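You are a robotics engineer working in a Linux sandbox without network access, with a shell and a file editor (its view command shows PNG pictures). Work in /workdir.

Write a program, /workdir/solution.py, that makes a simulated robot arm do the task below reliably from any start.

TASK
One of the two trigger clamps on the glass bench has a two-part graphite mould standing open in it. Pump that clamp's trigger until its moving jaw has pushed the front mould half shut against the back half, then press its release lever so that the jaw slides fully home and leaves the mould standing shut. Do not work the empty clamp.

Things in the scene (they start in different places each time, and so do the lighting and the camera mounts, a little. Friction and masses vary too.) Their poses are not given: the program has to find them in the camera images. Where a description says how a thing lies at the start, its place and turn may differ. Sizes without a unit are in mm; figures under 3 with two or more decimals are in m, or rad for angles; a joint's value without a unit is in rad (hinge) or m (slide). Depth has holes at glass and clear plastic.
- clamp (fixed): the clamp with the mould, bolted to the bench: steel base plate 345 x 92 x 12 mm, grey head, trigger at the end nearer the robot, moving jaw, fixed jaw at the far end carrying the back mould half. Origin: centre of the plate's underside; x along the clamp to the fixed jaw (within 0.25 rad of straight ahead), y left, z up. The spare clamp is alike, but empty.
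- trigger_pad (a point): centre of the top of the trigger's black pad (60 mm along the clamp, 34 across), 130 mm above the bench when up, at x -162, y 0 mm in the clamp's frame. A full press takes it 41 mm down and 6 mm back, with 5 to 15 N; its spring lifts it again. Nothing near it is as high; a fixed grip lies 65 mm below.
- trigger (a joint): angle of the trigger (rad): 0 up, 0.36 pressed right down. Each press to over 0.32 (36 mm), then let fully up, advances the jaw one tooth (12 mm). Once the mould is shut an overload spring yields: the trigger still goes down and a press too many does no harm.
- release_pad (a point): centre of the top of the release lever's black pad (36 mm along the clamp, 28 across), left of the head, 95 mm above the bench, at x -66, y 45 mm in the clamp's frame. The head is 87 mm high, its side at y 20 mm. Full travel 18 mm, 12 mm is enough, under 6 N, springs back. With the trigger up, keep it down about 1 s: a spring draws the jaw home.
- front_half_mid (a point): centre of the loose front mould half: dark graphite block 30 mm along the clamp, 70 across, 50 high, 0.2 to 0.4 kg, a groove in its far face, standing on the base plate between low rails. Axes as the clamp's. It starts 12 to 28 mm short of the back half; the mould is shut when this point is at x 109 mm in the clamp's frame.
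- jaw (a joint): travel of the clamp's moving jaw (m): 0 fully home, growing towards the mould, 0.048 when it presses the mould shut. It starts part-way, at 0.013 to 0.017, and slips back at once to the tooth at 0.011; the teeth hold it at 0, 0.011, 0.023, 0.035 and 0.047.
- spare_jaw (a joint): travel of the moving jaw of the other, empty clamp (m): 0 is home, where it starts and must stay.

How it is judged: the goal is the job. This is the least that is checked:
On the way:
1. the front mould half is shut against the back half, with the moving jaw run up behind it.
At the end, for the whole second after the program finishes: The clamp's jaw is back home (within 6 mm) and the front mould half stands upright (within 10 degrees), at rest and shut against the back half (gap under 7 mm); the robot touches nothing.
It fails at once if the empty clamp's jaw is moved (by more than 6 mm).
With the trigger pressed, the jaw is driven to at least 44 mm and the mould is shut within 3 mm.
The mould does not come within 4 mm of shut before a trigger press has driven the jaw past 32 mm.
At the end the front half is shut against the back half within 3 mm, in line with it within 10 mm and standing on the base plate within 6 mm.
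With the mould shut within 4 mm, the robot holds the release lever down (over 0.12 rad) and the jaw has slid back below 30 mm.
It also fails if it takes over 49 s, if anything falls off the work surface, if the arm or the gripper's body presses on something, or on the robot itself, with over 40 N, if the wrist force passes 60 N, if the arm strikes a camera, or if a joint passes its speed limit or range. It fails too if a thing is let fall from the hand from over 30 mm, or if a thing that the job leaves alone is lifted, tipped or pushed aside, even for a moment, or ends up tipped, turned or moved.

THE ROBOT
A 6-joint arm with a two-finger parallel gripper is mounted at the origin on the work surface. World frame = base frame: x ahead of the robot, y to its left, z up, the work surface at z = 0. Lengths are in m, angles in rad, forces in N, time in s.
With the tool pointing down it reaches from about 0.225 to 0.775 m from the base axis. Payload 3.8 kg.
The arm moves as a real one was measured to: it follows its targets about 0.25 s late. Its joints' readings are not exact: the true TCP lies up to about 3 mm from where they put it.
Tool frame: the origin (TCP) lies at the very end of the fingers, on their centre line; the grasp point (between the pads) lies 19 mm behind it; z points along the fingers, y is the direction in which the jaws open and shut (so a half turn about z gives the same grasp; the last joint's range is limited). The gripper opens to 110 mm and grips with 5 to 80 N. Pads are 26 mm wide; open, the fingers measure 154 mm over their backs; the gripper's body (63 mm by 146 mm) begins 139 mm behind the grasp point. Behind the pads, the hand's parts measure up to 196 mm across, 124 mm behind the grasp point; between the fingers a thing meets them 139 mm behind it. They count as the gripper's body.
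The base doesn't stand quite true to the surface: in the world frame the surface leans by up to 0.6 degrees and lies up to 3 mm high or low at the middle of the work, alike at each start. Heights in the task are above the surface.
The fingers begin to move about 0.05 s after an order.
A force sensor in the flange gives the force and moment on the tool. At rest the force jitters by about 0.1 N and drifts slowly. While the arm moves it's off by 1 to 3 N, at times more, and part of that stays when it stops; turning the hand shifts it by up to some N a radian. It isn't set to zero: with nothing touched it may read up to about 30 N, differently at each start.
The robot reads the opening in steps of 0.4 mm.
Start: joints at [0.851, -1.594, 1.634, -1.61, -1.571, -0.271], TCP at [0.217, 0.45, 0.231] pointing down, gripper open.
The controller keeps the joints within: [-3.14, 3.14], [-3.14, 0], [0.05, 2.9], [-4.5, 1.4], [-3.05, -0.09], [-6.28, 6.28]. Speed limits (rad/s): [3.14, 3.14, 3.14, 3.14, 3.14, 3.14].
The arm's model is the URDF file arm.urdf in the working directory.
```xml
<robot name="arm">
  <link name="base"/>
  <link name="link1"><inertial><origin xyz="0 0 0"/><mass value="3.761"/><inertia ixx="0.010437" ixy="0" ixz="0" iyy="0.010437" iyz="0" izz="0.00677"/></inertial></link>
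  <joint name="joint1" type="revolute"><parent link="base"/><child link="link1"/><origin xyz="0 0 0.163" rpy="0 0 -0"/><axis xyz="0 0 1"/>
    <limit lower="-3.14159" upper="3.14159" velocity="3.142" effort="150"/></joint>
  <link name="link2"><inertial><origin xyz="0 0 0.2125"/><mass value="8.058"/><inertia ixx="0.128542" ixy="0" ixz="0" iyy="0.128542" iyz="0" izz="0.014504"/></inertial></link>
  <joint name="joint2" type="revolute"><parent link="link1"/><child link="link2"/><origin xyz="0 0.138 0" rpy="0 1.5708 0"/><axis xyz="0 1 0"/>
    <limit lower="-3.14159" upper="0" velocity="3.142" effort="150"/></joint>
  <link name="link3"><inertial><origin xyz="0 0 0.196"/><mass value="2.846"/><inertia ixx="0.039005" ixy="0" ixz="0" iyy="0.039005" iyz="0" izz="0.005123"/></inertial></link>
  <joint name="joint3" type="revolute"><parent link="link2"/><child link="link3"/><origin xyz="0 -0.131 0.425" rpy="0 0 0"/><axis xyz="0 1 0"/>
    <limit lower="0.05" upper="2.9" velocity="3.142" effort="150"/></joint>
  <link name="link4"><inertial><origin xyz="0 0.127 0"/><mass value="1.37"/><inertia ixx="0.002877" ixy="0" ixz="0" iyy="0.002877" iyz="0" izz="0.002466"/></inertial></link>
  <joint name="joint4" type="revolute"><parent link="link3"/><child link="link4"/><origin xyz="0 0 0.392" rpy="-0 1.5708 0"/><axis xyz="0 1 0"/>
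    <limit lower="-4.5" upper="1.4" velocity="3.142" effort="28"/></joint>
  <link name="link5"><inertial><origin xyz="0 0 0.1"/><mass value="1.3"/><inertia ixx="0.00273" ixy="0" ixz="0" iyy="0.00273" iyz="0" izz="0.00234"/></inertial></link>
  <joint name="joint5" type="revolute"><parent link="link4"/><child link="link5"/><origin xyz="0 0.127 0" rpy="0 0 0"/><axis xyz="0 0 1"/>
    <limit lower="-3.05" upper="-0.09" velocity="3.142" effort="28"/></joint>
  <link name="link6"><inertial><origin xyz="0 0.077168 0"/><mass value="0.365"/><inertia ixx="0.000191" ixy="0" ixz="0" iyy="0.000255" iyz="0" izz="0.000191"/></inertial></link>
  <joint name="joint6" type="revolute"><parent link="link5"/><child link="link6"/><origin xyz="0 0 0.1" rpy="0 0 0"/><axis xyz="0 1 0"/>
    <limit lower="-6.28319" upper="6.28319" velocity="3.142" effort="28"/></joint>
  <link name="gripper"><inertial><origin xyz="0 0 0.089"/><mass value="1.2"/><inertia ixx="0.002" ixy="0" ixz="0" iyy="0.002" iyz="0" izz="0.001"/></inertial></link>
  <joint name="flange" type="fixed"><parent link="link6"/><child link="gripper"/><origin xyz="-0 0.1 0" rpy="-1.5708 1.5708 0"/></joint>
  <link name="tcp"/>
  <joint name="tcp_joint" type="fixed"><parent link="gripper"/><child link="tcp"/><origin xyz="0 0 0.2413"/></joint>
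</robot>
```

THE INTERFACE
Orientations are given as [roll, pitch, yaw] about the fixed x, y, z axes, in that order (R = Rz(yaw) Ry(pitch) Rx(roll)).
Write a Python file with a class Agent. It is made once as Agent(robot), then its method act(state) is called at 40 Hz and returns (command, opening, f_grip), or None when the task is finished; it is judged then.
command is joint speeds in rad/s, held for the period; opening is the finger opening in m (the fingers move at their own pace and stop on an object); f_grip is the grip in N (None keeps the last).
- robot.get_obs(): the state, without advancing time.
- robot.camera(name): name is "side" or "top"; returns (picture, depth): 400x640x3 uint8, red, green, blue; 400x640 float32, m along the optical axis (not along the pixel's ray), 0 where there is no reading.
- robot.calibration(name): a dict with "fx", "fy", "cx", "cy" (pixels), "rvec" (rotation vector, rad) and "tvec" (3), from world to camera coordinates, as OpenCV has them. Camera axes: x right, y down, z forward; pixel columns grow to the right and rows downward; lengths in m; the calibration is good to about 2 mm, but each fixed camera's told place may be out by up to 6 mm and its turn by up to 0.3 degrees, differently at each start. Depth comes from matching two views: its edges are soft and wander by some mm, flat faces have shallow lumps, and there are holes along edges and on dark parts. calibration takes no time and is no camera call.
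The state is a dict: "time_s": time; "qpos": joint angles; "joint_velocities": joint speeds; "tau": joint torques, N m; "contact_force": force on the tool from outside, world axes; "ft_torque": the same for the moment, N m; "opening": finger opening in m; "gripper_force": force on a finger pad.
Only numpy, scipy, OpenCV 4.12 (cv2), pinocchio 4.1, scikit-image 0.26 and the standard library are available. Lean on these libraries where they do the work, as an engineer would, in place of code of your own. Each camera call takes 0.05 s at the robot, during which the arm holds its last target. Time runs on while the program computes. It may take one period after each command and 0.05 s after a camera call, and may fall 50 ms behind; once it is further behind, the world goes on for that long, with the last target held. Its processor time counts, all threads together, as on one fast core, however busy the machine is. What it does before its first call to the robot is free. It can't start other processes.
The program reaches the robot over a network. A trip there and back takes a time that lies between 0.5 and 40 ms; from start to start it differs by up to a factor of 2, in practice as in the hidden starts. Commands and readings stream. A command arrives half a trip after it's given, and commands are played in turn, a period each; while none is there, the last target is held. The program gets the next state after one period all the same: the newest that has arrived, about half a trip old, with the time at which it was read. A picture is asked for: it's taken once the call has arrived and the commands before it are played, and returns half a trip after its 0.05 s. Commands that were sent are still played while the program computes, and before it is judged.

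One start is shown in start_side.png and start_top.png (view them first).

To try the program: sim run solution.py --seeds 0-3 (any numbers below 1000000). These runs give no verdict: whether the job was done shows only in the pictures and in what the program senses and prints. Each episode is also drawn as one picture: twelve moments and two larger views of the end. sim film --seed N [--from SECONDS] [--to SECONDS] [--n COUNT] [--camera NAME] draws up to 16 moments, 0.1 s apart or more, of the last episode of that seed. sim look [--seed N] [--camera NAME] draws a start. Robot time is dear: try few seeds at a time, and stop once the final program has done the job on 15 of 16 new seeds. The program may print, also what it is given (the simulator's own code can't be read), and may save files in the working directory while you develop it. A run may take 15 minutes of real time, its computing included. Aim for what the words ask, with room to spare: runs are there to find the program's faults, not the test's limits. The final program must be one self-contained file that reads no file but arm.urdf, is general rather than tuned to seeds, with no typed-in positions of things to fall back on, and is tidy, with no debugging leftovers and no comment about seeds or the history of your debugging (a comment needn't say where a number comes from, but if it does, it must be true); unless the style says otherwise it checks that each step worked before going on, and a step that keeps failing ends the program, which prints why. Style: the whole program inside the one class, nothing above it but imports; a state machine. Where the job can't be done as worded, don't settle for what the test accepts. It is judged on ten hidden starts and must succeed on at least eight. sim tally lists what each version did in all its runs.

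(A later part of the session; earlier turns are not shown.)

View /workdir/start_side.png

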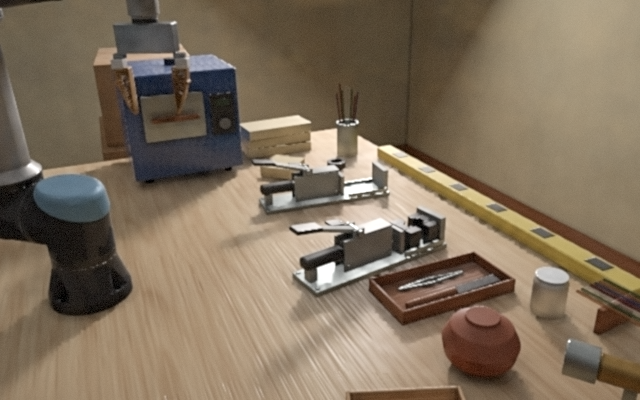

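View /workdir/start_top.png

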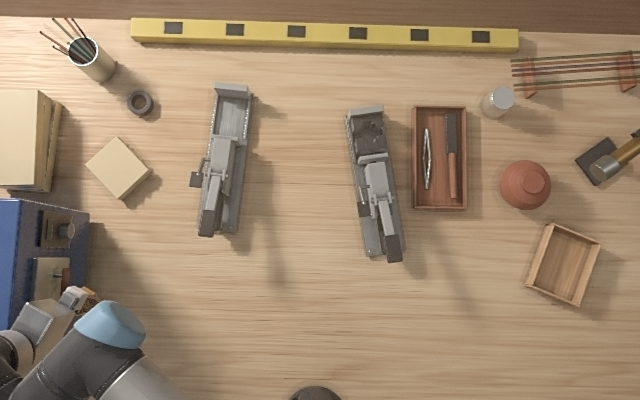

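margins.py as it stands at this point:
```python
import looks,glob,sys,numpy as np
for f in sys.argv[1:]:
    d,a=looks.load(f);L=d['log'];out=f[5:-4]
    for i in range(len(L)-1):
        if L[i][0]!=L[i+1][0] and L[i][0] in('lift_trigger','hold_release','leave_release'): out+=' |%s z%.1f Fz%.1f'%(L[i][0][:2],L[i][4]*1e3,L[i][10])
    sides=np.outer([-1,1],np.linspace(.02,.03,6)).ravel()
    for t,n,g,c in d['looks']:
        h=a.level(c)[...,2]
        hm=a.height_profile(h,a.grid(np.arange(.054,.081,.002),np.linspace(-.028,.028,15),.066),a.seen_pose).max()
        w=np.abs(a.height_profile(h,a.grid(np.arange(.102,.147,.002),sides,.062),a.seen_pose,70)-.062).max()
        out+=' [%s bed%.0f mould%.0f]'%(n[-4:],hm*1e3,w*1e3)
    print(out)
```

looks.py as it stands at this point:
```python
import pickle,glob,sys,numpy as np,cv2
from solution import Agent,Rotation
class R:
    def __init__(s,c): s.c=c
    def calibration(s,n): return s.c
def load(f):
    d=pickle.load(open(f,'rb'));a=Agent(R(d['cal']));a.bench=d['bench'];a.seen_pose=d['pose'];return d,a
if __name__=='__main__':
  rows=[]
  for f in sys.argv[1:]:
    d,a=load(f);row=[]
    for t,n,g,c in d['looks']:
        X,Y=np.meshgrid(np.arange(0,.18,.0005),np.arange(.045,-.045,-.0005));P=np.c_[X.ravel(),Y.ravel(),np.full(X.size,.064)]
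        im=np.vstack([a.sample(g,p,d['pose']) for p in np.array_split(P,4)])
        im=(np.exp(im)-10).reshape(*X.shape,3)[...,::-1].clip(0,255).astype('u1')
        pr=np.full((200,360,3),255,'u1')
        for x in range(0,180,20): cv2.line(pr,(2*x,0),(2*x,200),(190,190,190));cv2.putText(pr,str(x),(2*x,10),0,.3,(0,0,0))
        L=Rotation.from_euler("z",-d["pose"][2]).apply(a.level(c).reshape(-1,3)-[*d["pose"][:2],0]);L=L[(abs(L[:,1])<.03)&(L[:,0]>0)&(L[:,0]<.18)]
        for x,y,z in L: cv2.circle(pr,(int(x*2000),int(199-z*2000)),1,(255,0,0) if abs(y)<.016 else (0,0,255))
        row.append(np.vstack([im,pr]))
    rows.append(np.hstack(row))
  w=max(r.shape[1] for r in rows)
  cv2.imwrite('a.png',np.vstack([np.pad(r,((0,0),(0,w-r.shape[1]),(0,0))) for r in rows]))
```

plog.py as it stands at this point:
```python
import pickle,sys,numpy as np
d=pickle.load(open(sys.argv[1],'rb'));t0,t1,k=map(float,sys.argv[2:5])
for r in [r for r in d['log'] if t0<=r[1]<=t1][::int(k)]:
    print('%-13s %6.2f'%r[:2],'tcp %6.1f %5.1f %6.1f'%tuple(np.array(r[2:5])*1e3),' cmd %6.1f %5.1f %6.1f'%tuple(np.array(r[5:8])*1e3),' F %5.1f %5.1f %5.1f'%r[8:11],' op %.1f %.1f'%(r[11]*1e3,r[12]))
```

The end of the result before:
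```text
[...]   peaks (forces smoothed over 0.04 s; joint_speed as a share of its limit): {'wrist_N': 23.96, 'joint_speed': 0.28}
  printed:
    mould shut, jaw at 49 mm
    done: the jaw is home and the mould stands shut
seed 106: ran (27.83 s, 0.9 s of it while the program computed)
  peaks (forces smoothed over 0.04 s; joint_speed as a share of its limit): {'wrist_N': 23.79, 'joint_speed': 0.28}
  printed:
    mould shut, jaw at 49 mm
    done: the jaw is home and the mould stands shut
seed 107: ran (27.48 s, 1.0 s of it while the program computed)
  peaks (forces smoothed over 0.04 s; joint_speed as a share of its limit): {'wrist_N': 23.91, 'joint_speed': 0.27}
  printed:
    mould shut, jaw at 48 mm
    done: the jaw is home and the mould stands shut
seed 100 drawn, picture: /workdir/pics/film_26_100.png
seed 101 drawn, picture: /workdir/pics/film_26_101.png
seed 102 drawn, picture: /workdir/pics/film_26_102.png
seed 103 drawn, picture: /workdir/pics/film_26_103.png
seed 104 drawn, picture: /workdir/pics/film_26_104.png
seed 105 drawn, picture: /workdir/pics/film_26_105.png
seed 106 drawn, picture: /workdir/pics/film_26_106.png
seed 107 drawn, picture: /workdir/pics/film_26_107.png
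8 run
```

```bash
cd /workdir; cat solution.py devtail.py > dev.py; sim run dev.py --seeds 102-103; python margins.py logs/*; python looks.py logs/*; python plog.py $(ls logs/*|head -1) 8.5 19 4
```

View /workdir/a.png

```text
seed 102: ran (32.91 s, 1.05 s of it while the program computed)
  peaks (forces smoothed over 0.04 s; joint_speed as a share of its limit): {'wrist_N': 23.07, 'joint_speed': 0.29}
  printed:
    trying again: the mould is not shut
    mould shut, jaw at 49 mm
    done: the jaw is home and the mould stands shut
    logs/0.637_-0.141.pkl correction mm [-0.  -4.6 -0.2] yaw -0.08
seed 103: ran (32.13 s, 1.05 s of it while the program computed)
  peaks (forces smoothed over 0.04 s; joint_speed as a share of its limit): {'wrist_N': 23.44, 'joint_speed': 0.28}
  printed:
    trying again: the mould is not shut
    mould shut, jaw at 49 mm
    done: the jaw is home and the mould stands shut
    logs/0.612_0.125.pkl correction mm [ -0.  -10.1  -1.2] yaw 0.15
seed 102 drawn, picture: /workdir/pics/film_28_102.png
seed 103 drawn, picture: /workdir/pics/film_28_103.png
2 run
0.612_0.125 |li z88.0 Fz15.5 |li z90.0 Fz9.7 |li z90.0 Fz9.0 |li z90.2 Fz11.5 |ho z77.8 Fz9.7 |le z78.1 Fz6.6 [cate bed55 mould21] [shut bed67 mould15] [shut bed55 mould2] [home bed24 mould3]
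0.637_-0.141 |li z88.9 Fz15.1 |li z90.0 Fz9.1 |li z90.0 Fz9.0 |li z90.2 Fz12.0 |ho z77.4 Fz9.3 |le z77.6 Fz6.4 [cate bed56 mould33] [shut bed64 mould13] [shut bed55 mould2] [home bed23 mould4]
press_trigger   8.50 tcp -151.2   1.1  168.7  cmd -162.0  -0.0  149.5  F   0.7   0.3   1.8  op 0.4 0.0
press_trigger   8.60 tcp -156.9   0.5  162.3  cmd -162.0  -0.0  148.0  F   0.7   0.6   1.3  op 0.4 0.0
press_trigger   8.70 tcp -159.7   0.2  155.8  cmd -162.0  -0.0  148.0  F   0.9   0.6   0.1  op 0.4 0.0
press_trigger   8.80 tcp -161.0   0.1  151.8  cmd -162.0  -0.0  148.0  F   1.1   1.0   0.0  op 0.4 0.0
press_trigger   8.90 tcp -161.6   0.0  149.8  cmd -162.0  -0.0  148.0  F   0.8   1.0   1.0  op 0.4 0.0
press_trigger   9.00 tcp -161.8   0.0  148.8  cmd -162.0  -0.0  148.0  F   0.9   0.5   1.2  op 0.4 0.0
lift_trigger    9.10 tcp -161.9   0.0  148.4  cmd -162.2   0.0  146.2  F  -0.1   0.3   0.1  op 0.4 0.0
lift_trigger    9.20 tcp -162.0  -0.0  147.9  cmd -162.9   0.0  141.0  F  -0.3   0.2  -0.5  op 0.4 0.0
lift_trigger    9.30 tcp -162.1  -0.0  146.2  cmd -163.9   0.0  133.2  F  -0.2   0.3   0.6  op 0.4 0.0
lift_trigger    9.40 tcp -162.6  -0.0  142.3  cmd -165.0   0.0  124.0  F  -0.6   0.2  -0.5  op 0.4 0.0
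lift_trigger    9.50 tcp -163.3  -0.0  136.3  cmd -166.1   0.0  114.8  F  -0.3  -0.4  -0.7  op 0.4 0.0
lift_trigger    9.60 tcp -164.2  -0.1  128.7  cmd -167.1  -0.0  107.0  F  -2.4  -0.5   1.6  op 0.4 0.8
lift_trigger    9.70 tcp -165.3  -0.1  120.5  cmd -167.8  -0.0  101.8  F  -1.2   0.9   2.0  op 0.4 0.9
lift_trigger    9.80 tcp -166.3  -0.1  112.9  cmd -168.0   0.0  100.0  F  -3.4  -0.2   5.3  op 0.4 3.3
lift_trigger    9.90 tcp -167.0  -0.1  107.2  cmd -168.0   0.0   99.3  F  -3.3   0.4   6.9  op 0.4 3.6
lift_trigger   10.00 tcp -167.5  -0.1  103.6  cmd -168.0   0.0   98.6  F  -2.6  -0.3   6.7  op 0.4 3.5
lift_trigger   10.10 tcp -167.7  -0.1  101.4  cmd -168.0   0.0   97.9  F  -2.8  -0.1   6.7  op 0.4 3.5
lift_trigger   10.20 tcp -167.8  -0.1  100.0  cmd -168.0   0.0   97.2  F  -3.2  -0.5   6.7  op 0.4 3.5
lift_trigger   10.30 tcp -167.8  -0.1   99.0  cmd -168.0   0.0   96.5  F  -2.7  -0.3   6.5  op 0.4 3.5
lift_trigger   10.40 tcp -167.9  -0.1   98.1  cmd -168.0   0.0   95.8  F  -3.4   0.0   6.2  op 0.4 3.5
lift_trigger   10.50 tcp -167.9  -0.1   97.3  cmd -168.0   0.0   95.1  F  -2.9  -0.4   5.9  op 0.4 3.4
lift_trigger   10.60 tcp -167.9  -0.1   96.6  cmd -168.0   0.0   94.4  F  -3.4  -0.3   6.2  op 0.4 3.3
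lift_trigger   10.70 tcp -167.9  -0.1   95.9  cmd -168.0   0.0   93.7  F  -3.1  -0.1   5.9  op 0.4 3.2
lift_trigger   10.80 tcp -168.0  -0.1   95.1  cmd -168.0   0.0   93.0  F  -3.7  -0.1   5.3  op 0.4 3.0
lift_trigger   10.90 tcp -168.0  -0.1   94.4  cmd -168.0   0.0   92.3  F  -3.0  -0.4   4.7  op 0.4 2.6
lift_trigger   11.00 tcp -168.0  -0.1   93.7  cmd -168.0   0.0   91.6  F  -4.0  -0.3   6.5  op 0.4 3.7
lift_trigger   11.10 tcp -168.0  -0.1   93.1  cmd -168.0   0.0   90.9  F  -3.6  -0.4   6.7  op 0.4 3.7
lift_trigger   11.20 tcp -168.0  -0.1   92.4  cmd -168.0   0.0   90.2  F  -4.0   0.0   6.8  op 0.4 3.7
lift_trigger   11.30 tcp -168.0  -0.1   91.7  cmd -168.0   0.0   89.5  F  -3.8  -0.5   6.7  op 0.4 3.7
lift_trigger   11.40 tcp -168.0  -0.1   91.0  cmd -168.0   0.0   88.8  F  -3.8   0.1   7.0  op 0.4 3.7
lift_trigger   11.50 tcp -168.0  -0.1   90.3  cmd -168.0   0.0   88.1  F  -3.8  -0.4   7.1  op 0.4 3.7
lift_trigger   11.60 tcp -168.0  -0.1   89.6  cmd -168.0   0.0   87.4  F  -4.2  -0.2   6.5  op 0.4 3.8
lift_trigger   11.70 tcp -168.0  -0.1   88.9  cmd -168.0   0.0   86.7  F  -3.9  -0.2   6.6  op 0.4 3.8
lift_trigger   11.80 tcp -167.9  -0.1   88.3  cmd -168.0   0.0   86.0  F  -5.5   0.0  11.8  op 0.4 6.3
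press_trigger  11.90 tcp -167.8  -0.1   89.0  cmd -168.0   0.0   86.9  F  -7.4  -0.6  16.9  op 0.4 9.0
press_trigger  12.00 tcp -167.7  -0.2   88.6  cmd -167.4   0.0   92.5  F  -9.4  -0.7  21.9  op 0.4 11.8
press_trigger  12.10 tcp -167.7  -0.1   89.1  cmd -166.3  -0.0  104.3  F  -7.7  -0.4  14.5  op 0.4 8.4
press_trigger  12.20 tcp -167.7  -0.0   92.5  cmd -164.8   0.0  119.3  F  -4.4   0.2   3.9  op 0.4 2.9
press_trigger  12.30 tcp -166.7  -0.0  100.6  cmd -163.4  -0.0  133.8  F  -2.5   0.4   0.0  op 0.4 1.1
press_trigger  12.40 tcp -165.3  -0.1  112.2  cmd -162.4  -0.0  144.2  F  -0.6   1.0  -0.1  op 0.4 0.7
press_trigger  12.50 tcp -163.8  -0.1  124.6  cmd -162.0  -0.0  148.0  F  -0.6   1.5  -1.5  op 0.4 0.1
press_trigger  12.60 tcp -162.8  -0.1  135.1  cmd -162.0  -0.0  148.0  F  -0.2   0.5  -0.8  op 0.4 0.0
press_trigger  12.70 tcp -162.3  -0.1  141.6  cmd -162.0  -0.0  148.0  F  -0.4   0.1  -1.0  op 0.4 0.0
press_trigger  12.80 tcp -162.1  -0.1  145.0  cmd -162.0  -0.0  148.0  F  -0.4  -0.3  -1.5  op 0.4 0.0
press_trigger  12.90 tcp -162.0  -0.0  146.6  cmd -162.0  -0.0  148.0  F  -0.6  -0.1  -0.9  op 0.4 0.0
lift_trigger   13.00 tcp -162.0  -0.0  147.4  cmd -162.0   0.0  147.6  F   0.6   0.4   0.1  op 0.4 0.0
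lift_trigger   13.10 tcp -162.0  -0.0  147.7  cmd -162.3  -0.0  144.8  F   0.3   0.3   0.6  op 0.4 0.0
lift_trigger   13.20 tcp -162.0  -0.0  147.2  cmd -162.9   0.0  139.4  F   0.1   0.8   0.2  op 0.4 0.0
lift_trigger   13.30 tcp -162.2  -0.1  145.2  cmd -163.6  -0.0  131.9  F   0.5  -0.0   0.9  op 0.4 0.0
lift_trigger   13.40 tcp -162.6  -0.0  141.1  cmd -164.5   0.0  123.1  F  -0.1   0.3   1.1  op 0.4 0.0
lift_trigger   13.50 tcp -163.2  -0.0  135.1  cmd -165.5  -0.0  113.9  F  -0.8   0.5   1.6  op 0.4 0.0
lift_trigger   13.60 tcp -163.9  -0.1  127.7  cmd -166.4   0.0  105.1  F  -0.4   0.0   2.5  op 0.4 0.8
lift_trigger   13.70 tcp -164.7  -0.1  119.4  cmd -167.1  -0.0   97.6  F   0.2   0.0   3.3  op 0.4 0.9
lift_trigger   13.80 tcp -165.6  -0.1  111.1  cmd -167.7   0.0   92.2  F  -4.1  -0.0   7.6  op 0.4 4.0
lift_trigger   13.90 tcp -166.5  -0.1  103.6  cmd -168.0  -0.0   89.4  F  -4.5  -0.9   7.8  op 0.4 4.1
lift_trigger   14.00 tcp -167.1  -0.1   97.5  cmd -168.0   0.0   89.0  F  -3.8   0.3   7.8  op 0.4 3.7
lift_trigger   14.10 tcp -167.3  -0.1   93.5  cmd -168.0   0.0   89.0  F  -1.8   0.1   8.5  op 0.4 3.8
lift_trigger   14.20 tcp -167.4  -0.1   91.4  cmd -168.0   0.0   89.0  F  -0.9   0.2   8.5  op 0.4 3.7
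lift_trigger   14.30 tcp -167.5  -0.1   90.4  cmd -168.0   0.0   89.0  F  -0.7   0.1   7.9  op 0.4 3.6
lift_trigger   14.40 tcp -167.5  -0.1   90.0  cmd -168.0   0.0   89.0  F  -0.6   0.6   9.7  op 0.4 4.2
press_trigger  14.50 tcp -167.4  -0.1   89.8  cmd -167.6   0.0   93.0  F  -1.1   0.2  10.6  op 0.4 4.8
press_trigger  14.60 tcp -167.5  -0.1   90.3  cmd -166.5   0.0  103.8  F  -0.1   0.2   7.3  op 0.4 3.2
press_trigger  14.70 tcp -167.4  -0.0   93.4  cmd -165.0  -0.0  118.5  F  -0.3  -0.2   5.4  op 0.4 2.7
press_trigger  14.80 tcp -166.8  -0.0  100.8  cmd -163.5  -0.0  133.3  F  -1.2   0.1   0.4  op 0.4 1.0
press_trigger  14.90 tcp -165.5  -0.0  111.9  cmd -162.4  -0.0  144.0  F  -0.3  -0.0   0.6  op 0.4 0.7
press_trigger  15.00 tcp -164.0  -0.1  124.3  cmd -162.0  -0.0  148.0  F   1.1   0.1  -0.4  op 0.4 0.0
press_trigger  15.10 tcp -162.8  -0.1  134.9  cmd -162.0  -0.0  148.0  F   0.4   0.6   0.3  op 0.4 0.0
press_trigger  15.20 tcp -162.3  -0.1  141.5  cmd -162.0  -0.0  148.0  F  -0.4   0.2   0.8  op 0.4 0.0
press_trigger  15.30 tcp -162.1  -0.1  144.9  cmd -162.0  -0.0  148.0  F   0.2   0.5   0.6  op 0.4 0.0
press_trigger  15.40 tcp -162.0  -0.0  146.6  cmd -162.0  -0.0  148.0  F   0.0  -0.1   0.1  op 0.4 0.0
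lift_trigger   15.50 tcp -162.0  -0.0  147.4  cmd -162.0   0.0  147.6  F  -0.4  -0.1   0.4  op 0.4 0.0
lift_trigger   15.60 tcp -162.0  -0.0  147.7  cmd -162.3  -0.0  144.8  F  -0.4   0.1  -0.2  op 0.4 0.0
lift_trigger   15.70 tcp -162.0  -0.0  147.2  cmd -162.9   0.0  139.4  F   0.1   0.2   0.4  op 0.4 0.0
lift_trigger   15.80 tcp -162.2  -0.1  145.2  cmd -163.6  -0.0  131.9  F   0.4  -0.2   0.4  op 0.4 0.0
lift_trigger   15.90 tcp -162.6  -0.0  141.1  cmd -164.5   0.0  123.1  F  -0.1   0.5   0.2  op 0.4 0.0
lift_trigger   16.00 tcp -163.2  -0.0  135.1  cmd -165.5  -0.0  113.9  F   0.3  -0.6   0.6  op 0.4 0.0
lift_trigger   16.10 tcp -163.9  -0.1  127.7  cmd -166.4   0.0  105.1  F  -0.7   0.0   2.1  op 0.4 0.8
lift_trigger   16.20 tcp -164.7  -0.1  119.4  cmd -167.1  -0.0   97.6  F  -1.7  -0.1   2.3  op 0.4 0.9
lift_trigger   16.30 tcp -165.6  -0.1  111.2  cmd -167.7   0.0   92.2  F  -4.1  -0.7   8.2  op 0.4 4.1
lift_trigger   16.40 tcp -166.5  -0.1  103.6  cmd -168.0  -0.0   89.4  F  -4.2  -0.6   9.2  op 0.4 4.2
lift_trigger   16.50 tcp -167.1  -0.1   97.5  cmd -168.0   0.0   89.0  F  -2.7  -0.6   8.0  op 0.4 3.8
lift_trigger   16.60 tcp -167.3  -0.1   93.5  cmd -168.0   0.0   89.0  F  -1.7  -0.3   8.3  op 0.4 4.1
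lift_trigger   16.70 tcp -167.4  -0.1   91.5  cmd -168.0   0.0   89.0  F  -1.1  -0.1   8.1  op 0.4 3.9
lift_trigger   16.80 tcp -167.5  -0.1   90.4  cmd -168.0   0.0   89.0  F  -0.7  -0.2   8.1  op 0.4 3.8
lift_trigger   16.90 tcp -167.5  -0.1   90.0  cmd -168.0   0.0   89.0  F  -1.0  -0.3   9.0  op 0.4 4.2
check_shut     17.00 tcp -167.4  -0.1   89.8  cmd -167.6   0.0   93.0  F  -1.7  -0.2  10.1  op 0.4 4.9
check_shut     17.10 tcp -167.5  -0.1   90.3  cmd -166.5   0.0  103.8  F  -1.2   0.1   6.4  op 0.4 3.3
check_shut     17.20 tcp -167.4  -0.0   93.4  cmd -165.0  -0.0  118.5  F  -1.0  -0.6   4.9  op 0.4 2.8
check_shut     17.30 tcp -166.8  -0.0  100.8  cmd -163.5  -0.0  133.3  F  -1.5  -0.2   0.7  op 0.4 0.9
check_shut     17.40 tcp -165.5  -0.0  111.9  cmd -162.4  -0.0  144.0  F  -1.8  -0.0   0.2  op 0.4 0.7
check_shut     17.50 tcp -164.0  -0.1  124.3  cmd -162.0  -0.0  148.0  F   0.5   0.4   0.2  op 0.4 0.0
check_shut     17.60 tcp -162.8  -0.1  134.9  cmd -162.0  -0.0  148.0  F   0.3  -0.4   1.0  op 0.4 0.0
check_shut     17.70 tcp -162.3  -0.1  141.5  cmd -162.0  -0.0  148.0  F   0.2   0.1   0.0  op 0.4 0.0
check_shut     17.80 tcp -162.1  -0.1  144.9  cmd -162.0  -0.0  148.0  F   0.0   0.2  -0.3  op 0.4 0.0
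check_shut     17.90 tcp -162.0  -0.0  146.6  cmd -162.0  -0.0  148.0  F  -0.2   0.7  -0.6  op 0.4 0.0
check_shut     18.00 tcp -162.0  -0.0  147.4  cmd -163.1  -0.0  148.7  F   0.1   0.0  -0.1  op 0.4 0.0
check_shut     18.10 tcp -162.1  -0.0  147.8  cmd -171.5  -0.0  153.5  F   0.4  -0.2  -0.4  op 0.4 0.0
check_shut     18.20 tcp -164.1  -0.0  149.0  cmd -184.3   0.0  160.9  F   0.8  -0.4  -0.6  op 0.4 0.0
check_shut     18.30 tcp -170.0  -0.0  152.5  cmd -195.6  -0.0  167.4  F   1.1  -0.9  -1.0  op 0.4 0.0
check_shut     18.40 tcp -178.9  -0.1  157.8  cmd -200.0   0.0  170.0  F   0.6   0.2  -1.1  op 0.4 0.0
check_shut     18.50 tcp -187.7  -0.1  163.2  cmd -200.0   0.0  170.0  F   0.3  -0.3   0.6  op 0.4 0.0
check_shut     18.60 tcp -193.8  -0.1  166.7  cmd -200.0   0.0  170.0  F   0.2  -0.8   0.3  op 0.4 0.0
check_shut     18.70 tcp -197.0  -0.1  168.5  cmd -200.0   0.0  170.0  F   0.1  -0.5   0.3  op 0.4 0.0
check_shut     18.80 tcp -198.6  -0.0  169.3  cmd -200.0   0.0  170.0  F   0.7  -0.1  -0.2  op 0.4 0.0
```

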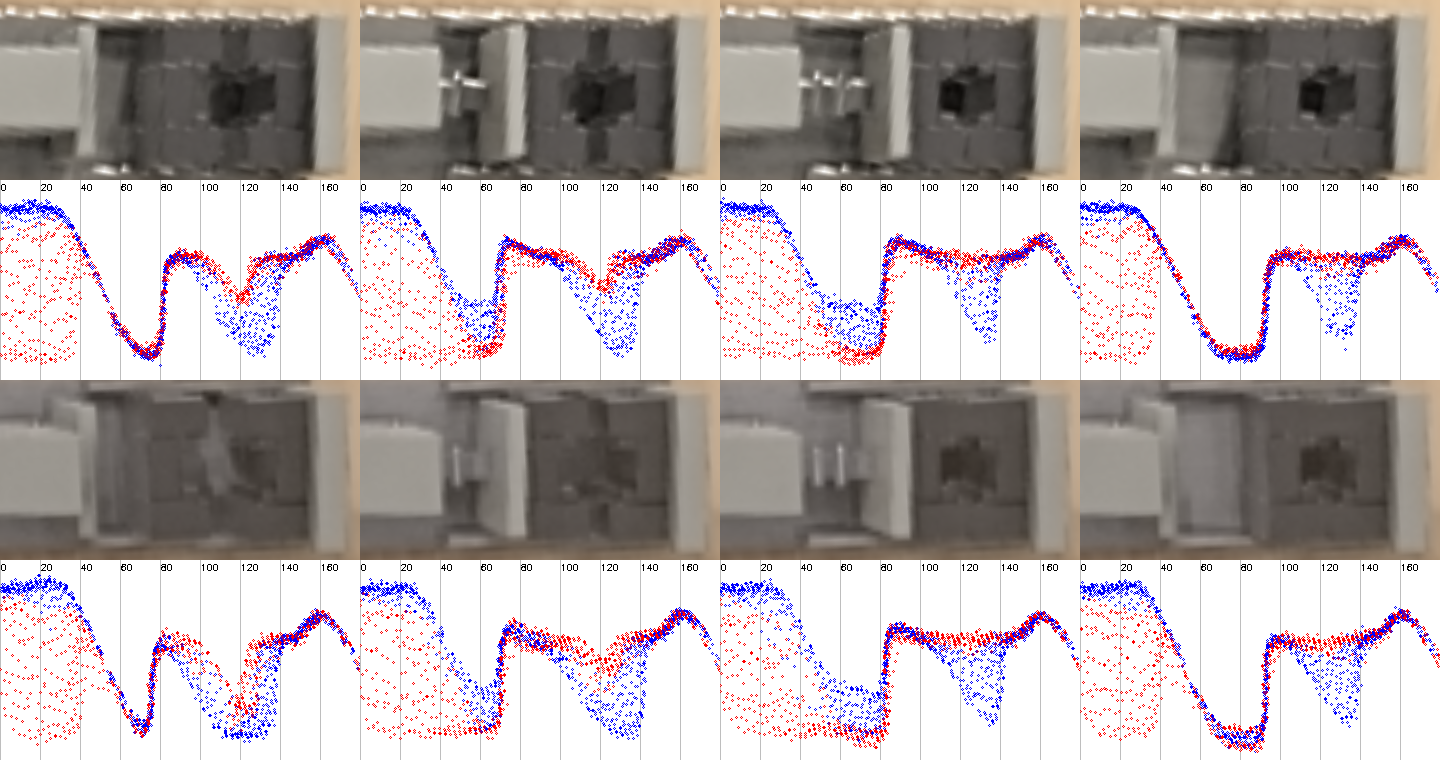

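```bash
cd /workdir; sim run solution.py --seeds 108-115; sim tally; python - <<'E'
import cv2,glob,numpy as np,re
T=[]
for s in range(100,116):
    fs=sorted(glob.glob(f'pics/film_*_{s}.png'),key=lambda f:int(f.split('_')[1]))
    im=cv2.imread(fs[0])[675:,:600][70:330,110:520]; im=cv2.resize(im,None,fx=1.2,fy=1.2,interpolation=cv2.INTER_CUBIC)
    cv2.putText(im,str(s),(5,20),0,.7,(0,0,255),2);T.append(im)
cv2.imwrite('a.png',np.vstack([np.hstack(T[i:i+4]) for i in range(0,16,4)]))
E
```

View /workdir/a.png

```text
seed 108: ran (28.06 s, 1.0 s of it while the program computed)
  peaks (forces smoothed over 0.04 s; joint_speed as a share of its limit): {'wrist_N': 24.28, 'joint_speed': 0.27}
  printed:
    mould shut, jaw at 49 mm
    done: the jaw is home and the mould stands shut
seed 109: ran (27.46 s, 0.95 s of it while the program computed)
  peaks (forces smoothed over 0.04 s; joint_speed as a share of its limit): {'wrist_N': 23.09, 'joint_speed': 0.27}
  printed:
    mould shut, jaw at 49 mm
    done: the jaw is home and the mould stands shut
seed 110: ran (27.93 s, 1.05 s of it while the program computed)
  peaks (forces smoothed over 0.04 s; joint_speed as a share of its limit): {'wrist_N': 23.93, 'joint_speed': 0.27}
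  printed:
    mould shut, jaw at 47 mm
    done: the jaw is home and the mould stands shut
seed 111: ran (28.06 s, 0.95 s of it while the program computed)
  peaks (forces smoothed over 0.04 s; joint_speed as a share of its limit): {'wrist_N': 24.91, 'joint_speed': 0.27}
  printed:
    mould shut, jaw at 48 mm
    done: the jaw is home and the mould stands shut
seed 112: ran (31.97 s, 1.12 s of it while the program computed)
  peaks (forces smoothed over 0.04 s; joint_speed as a share of its limit): {'wrist_N': 23.82, 'joint_speed': 0.26}
  printed:
    trying again: the mould is not shut
    mould shut, jaw at 49 mm
    done: the jaw is home and the mould stands shut
seed 113: ran (28.3 s, 1.12 s of it while the program computed)
  peaks (forces smoothed over 0.04 s; joint_speed as a share of its limit): {'wrist_N': 23.75, 'joint_speed': 0.27}
  printed:
    mould shut, jaw at 48 mm
    done: the jaw is home and the mould stands shut
seed 114: ran (28.27 s, 1.02 s of it while the program computed)
  peaks (forces smoothed over 0.04 s; joint_speed as a share of its limit): {'wrist_N': 23.29, 'joint_speed': 0.29}
  printed:
    mould shut, jaw at 49 mm
    done: the jaw is home and the mould stands shut
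seed 115: ran (28.49 s, 1.01 s of it while the program computed)
  peaks (forces smoothed over 0.04 s; joint_speed as a share of its limit): {'wrist_N': 22.84, 'joint_speed': 0.33}
  printed:
    mould shut, jaw at 48 mm
    done: the jaw is home and the mould stands shut
seed 108 drawn, picture: /workdir/pics/film_36_108.png
seed 109 drawn, picture: /workdir/pics/film_36_109.png
seed 110 drawn, picture: /workdir/pics/film_36_110.png
seed 111 drawn, picture: /workdir/pics/film_36_111.png
seed 112 drawn, picture: /workdir/pics/film_36_112.png
seed 113 drawn, picture: /workdir/pics/film_36_113.png
seed 114 drawn, picture: /workdir/pics/film_36_114.png
seed 115 drawn, picture: /workdir/pics/film_36_115.png
8 run
version 1, grab.py: 6 runs, on seeds 0-5; peak wrist force 0 N, highest fall 0 mm, largest shift of a thing to be left alone 0 mm
version 2, dev.py: 1 runs, on seeds 0; peak wrist force 26 N, highest fall 0 mm, largest shift of a thing to be left alone 0 mm
version 3, dev.py: 5 runs, on seeds 1-5; peak wrist force 0 N, highest fall 0 mm, largest shift of a thing to be left alone 0 mm
version 4, dev.py: 4 runs, on seeds 1-4; peak wrist force 24 N, highest fall 0 mm, largest shift of a thing to be left alone 0 mm
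version 5, dev.py: 1 runs, on seeds 0; peak wrist force 23 N, highest fall 0 mm, largest shift of a thing to be left alone 0 mm
version 6, dev.py: 1 runs, on seeds 0; peak wrist force 25 N, highest fall 0 mm, largest shift of a thing to be left alone 0 mm
version 7, solution.py as it stands: 16 runs, on seeds 100-115; peak wrist force 25 N, highest fall 0 mm, largest shift of a thing to be left alone 0 mm
version 8, dev.py: 2 runs, on seeds 102-103; peak wrist force 23 N, highest fall 0 mm, largest shift of a thing to be left alone 0 mm
```

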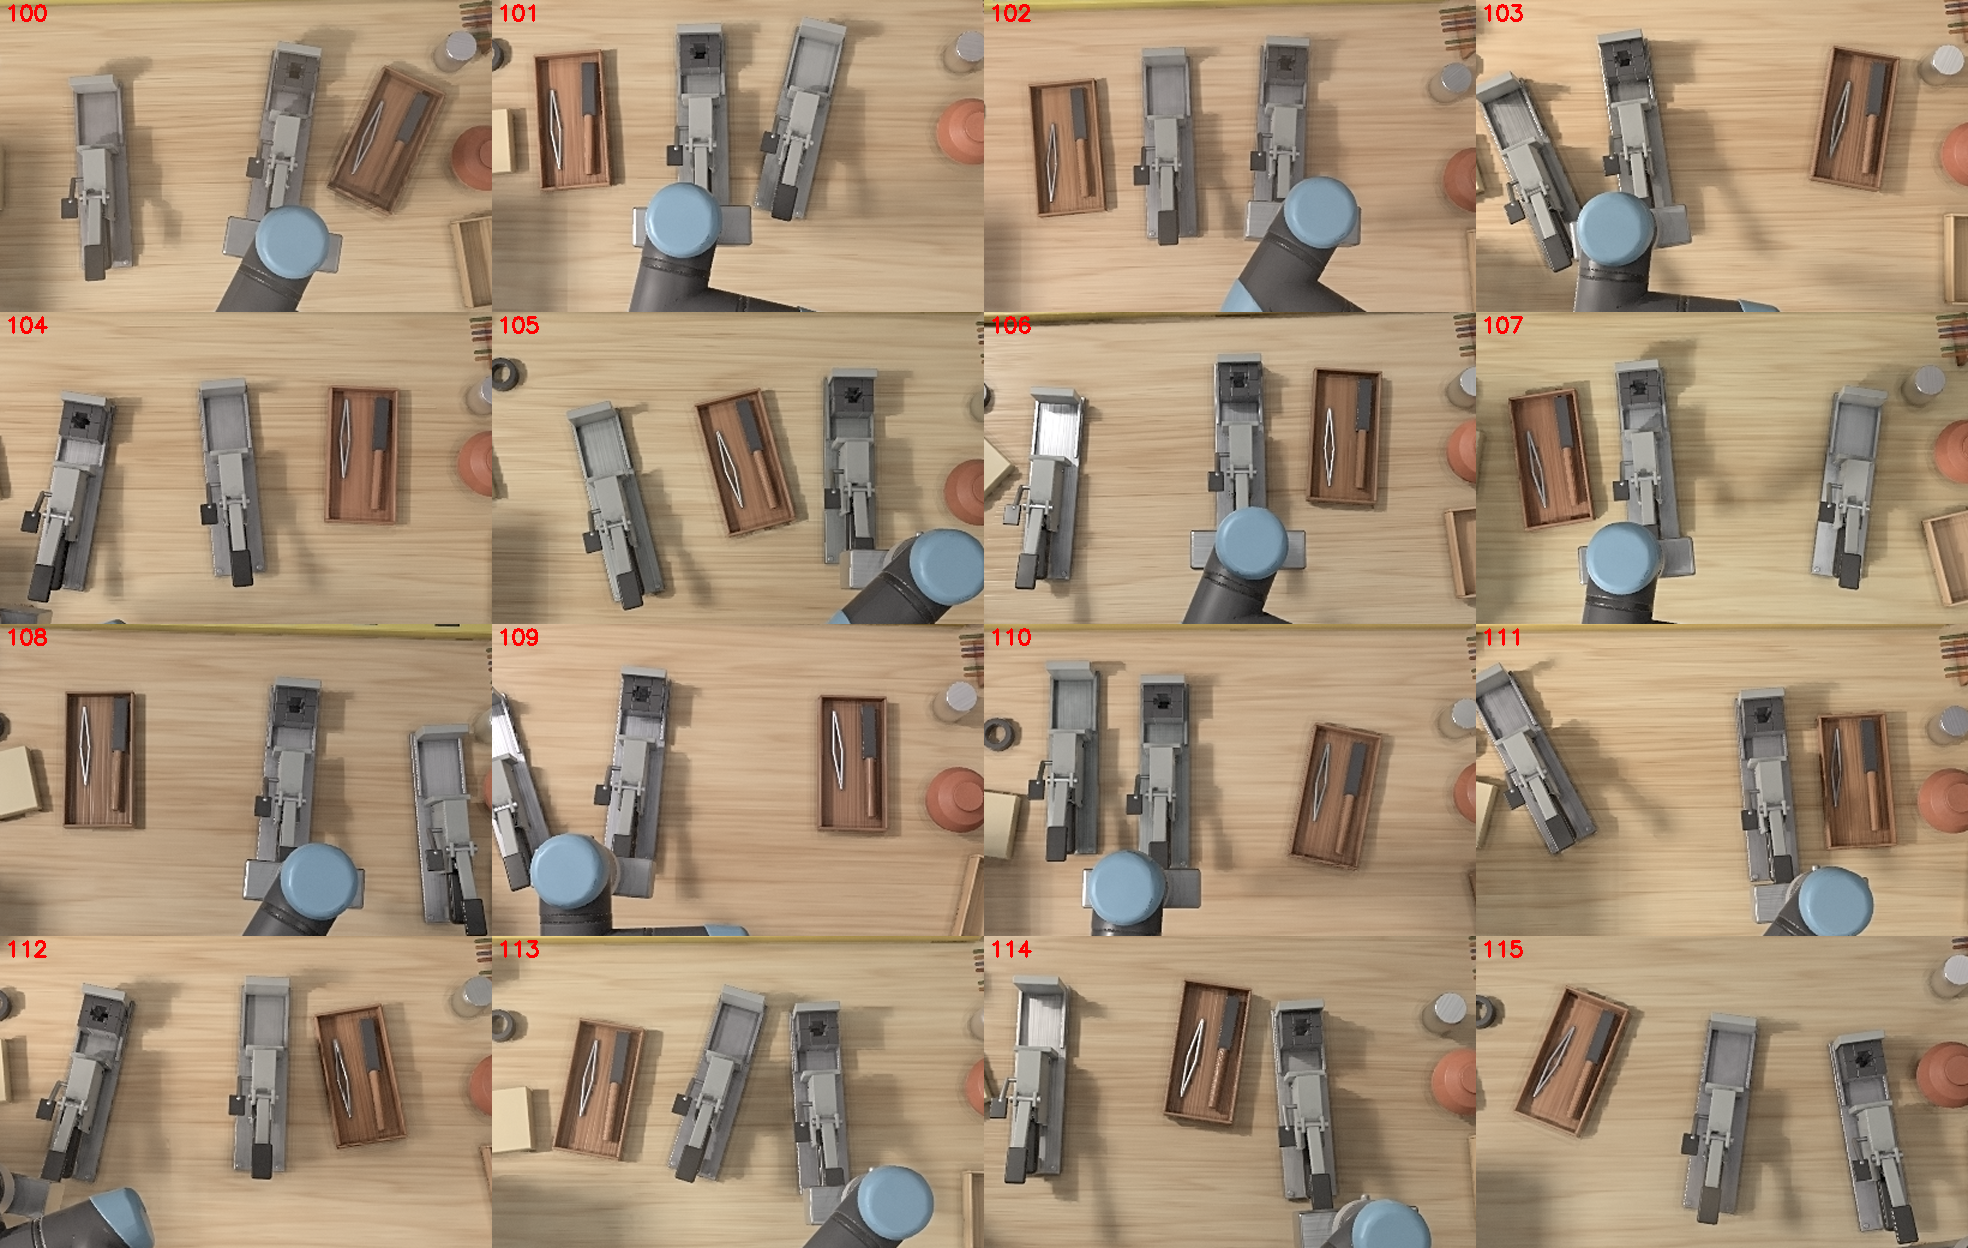

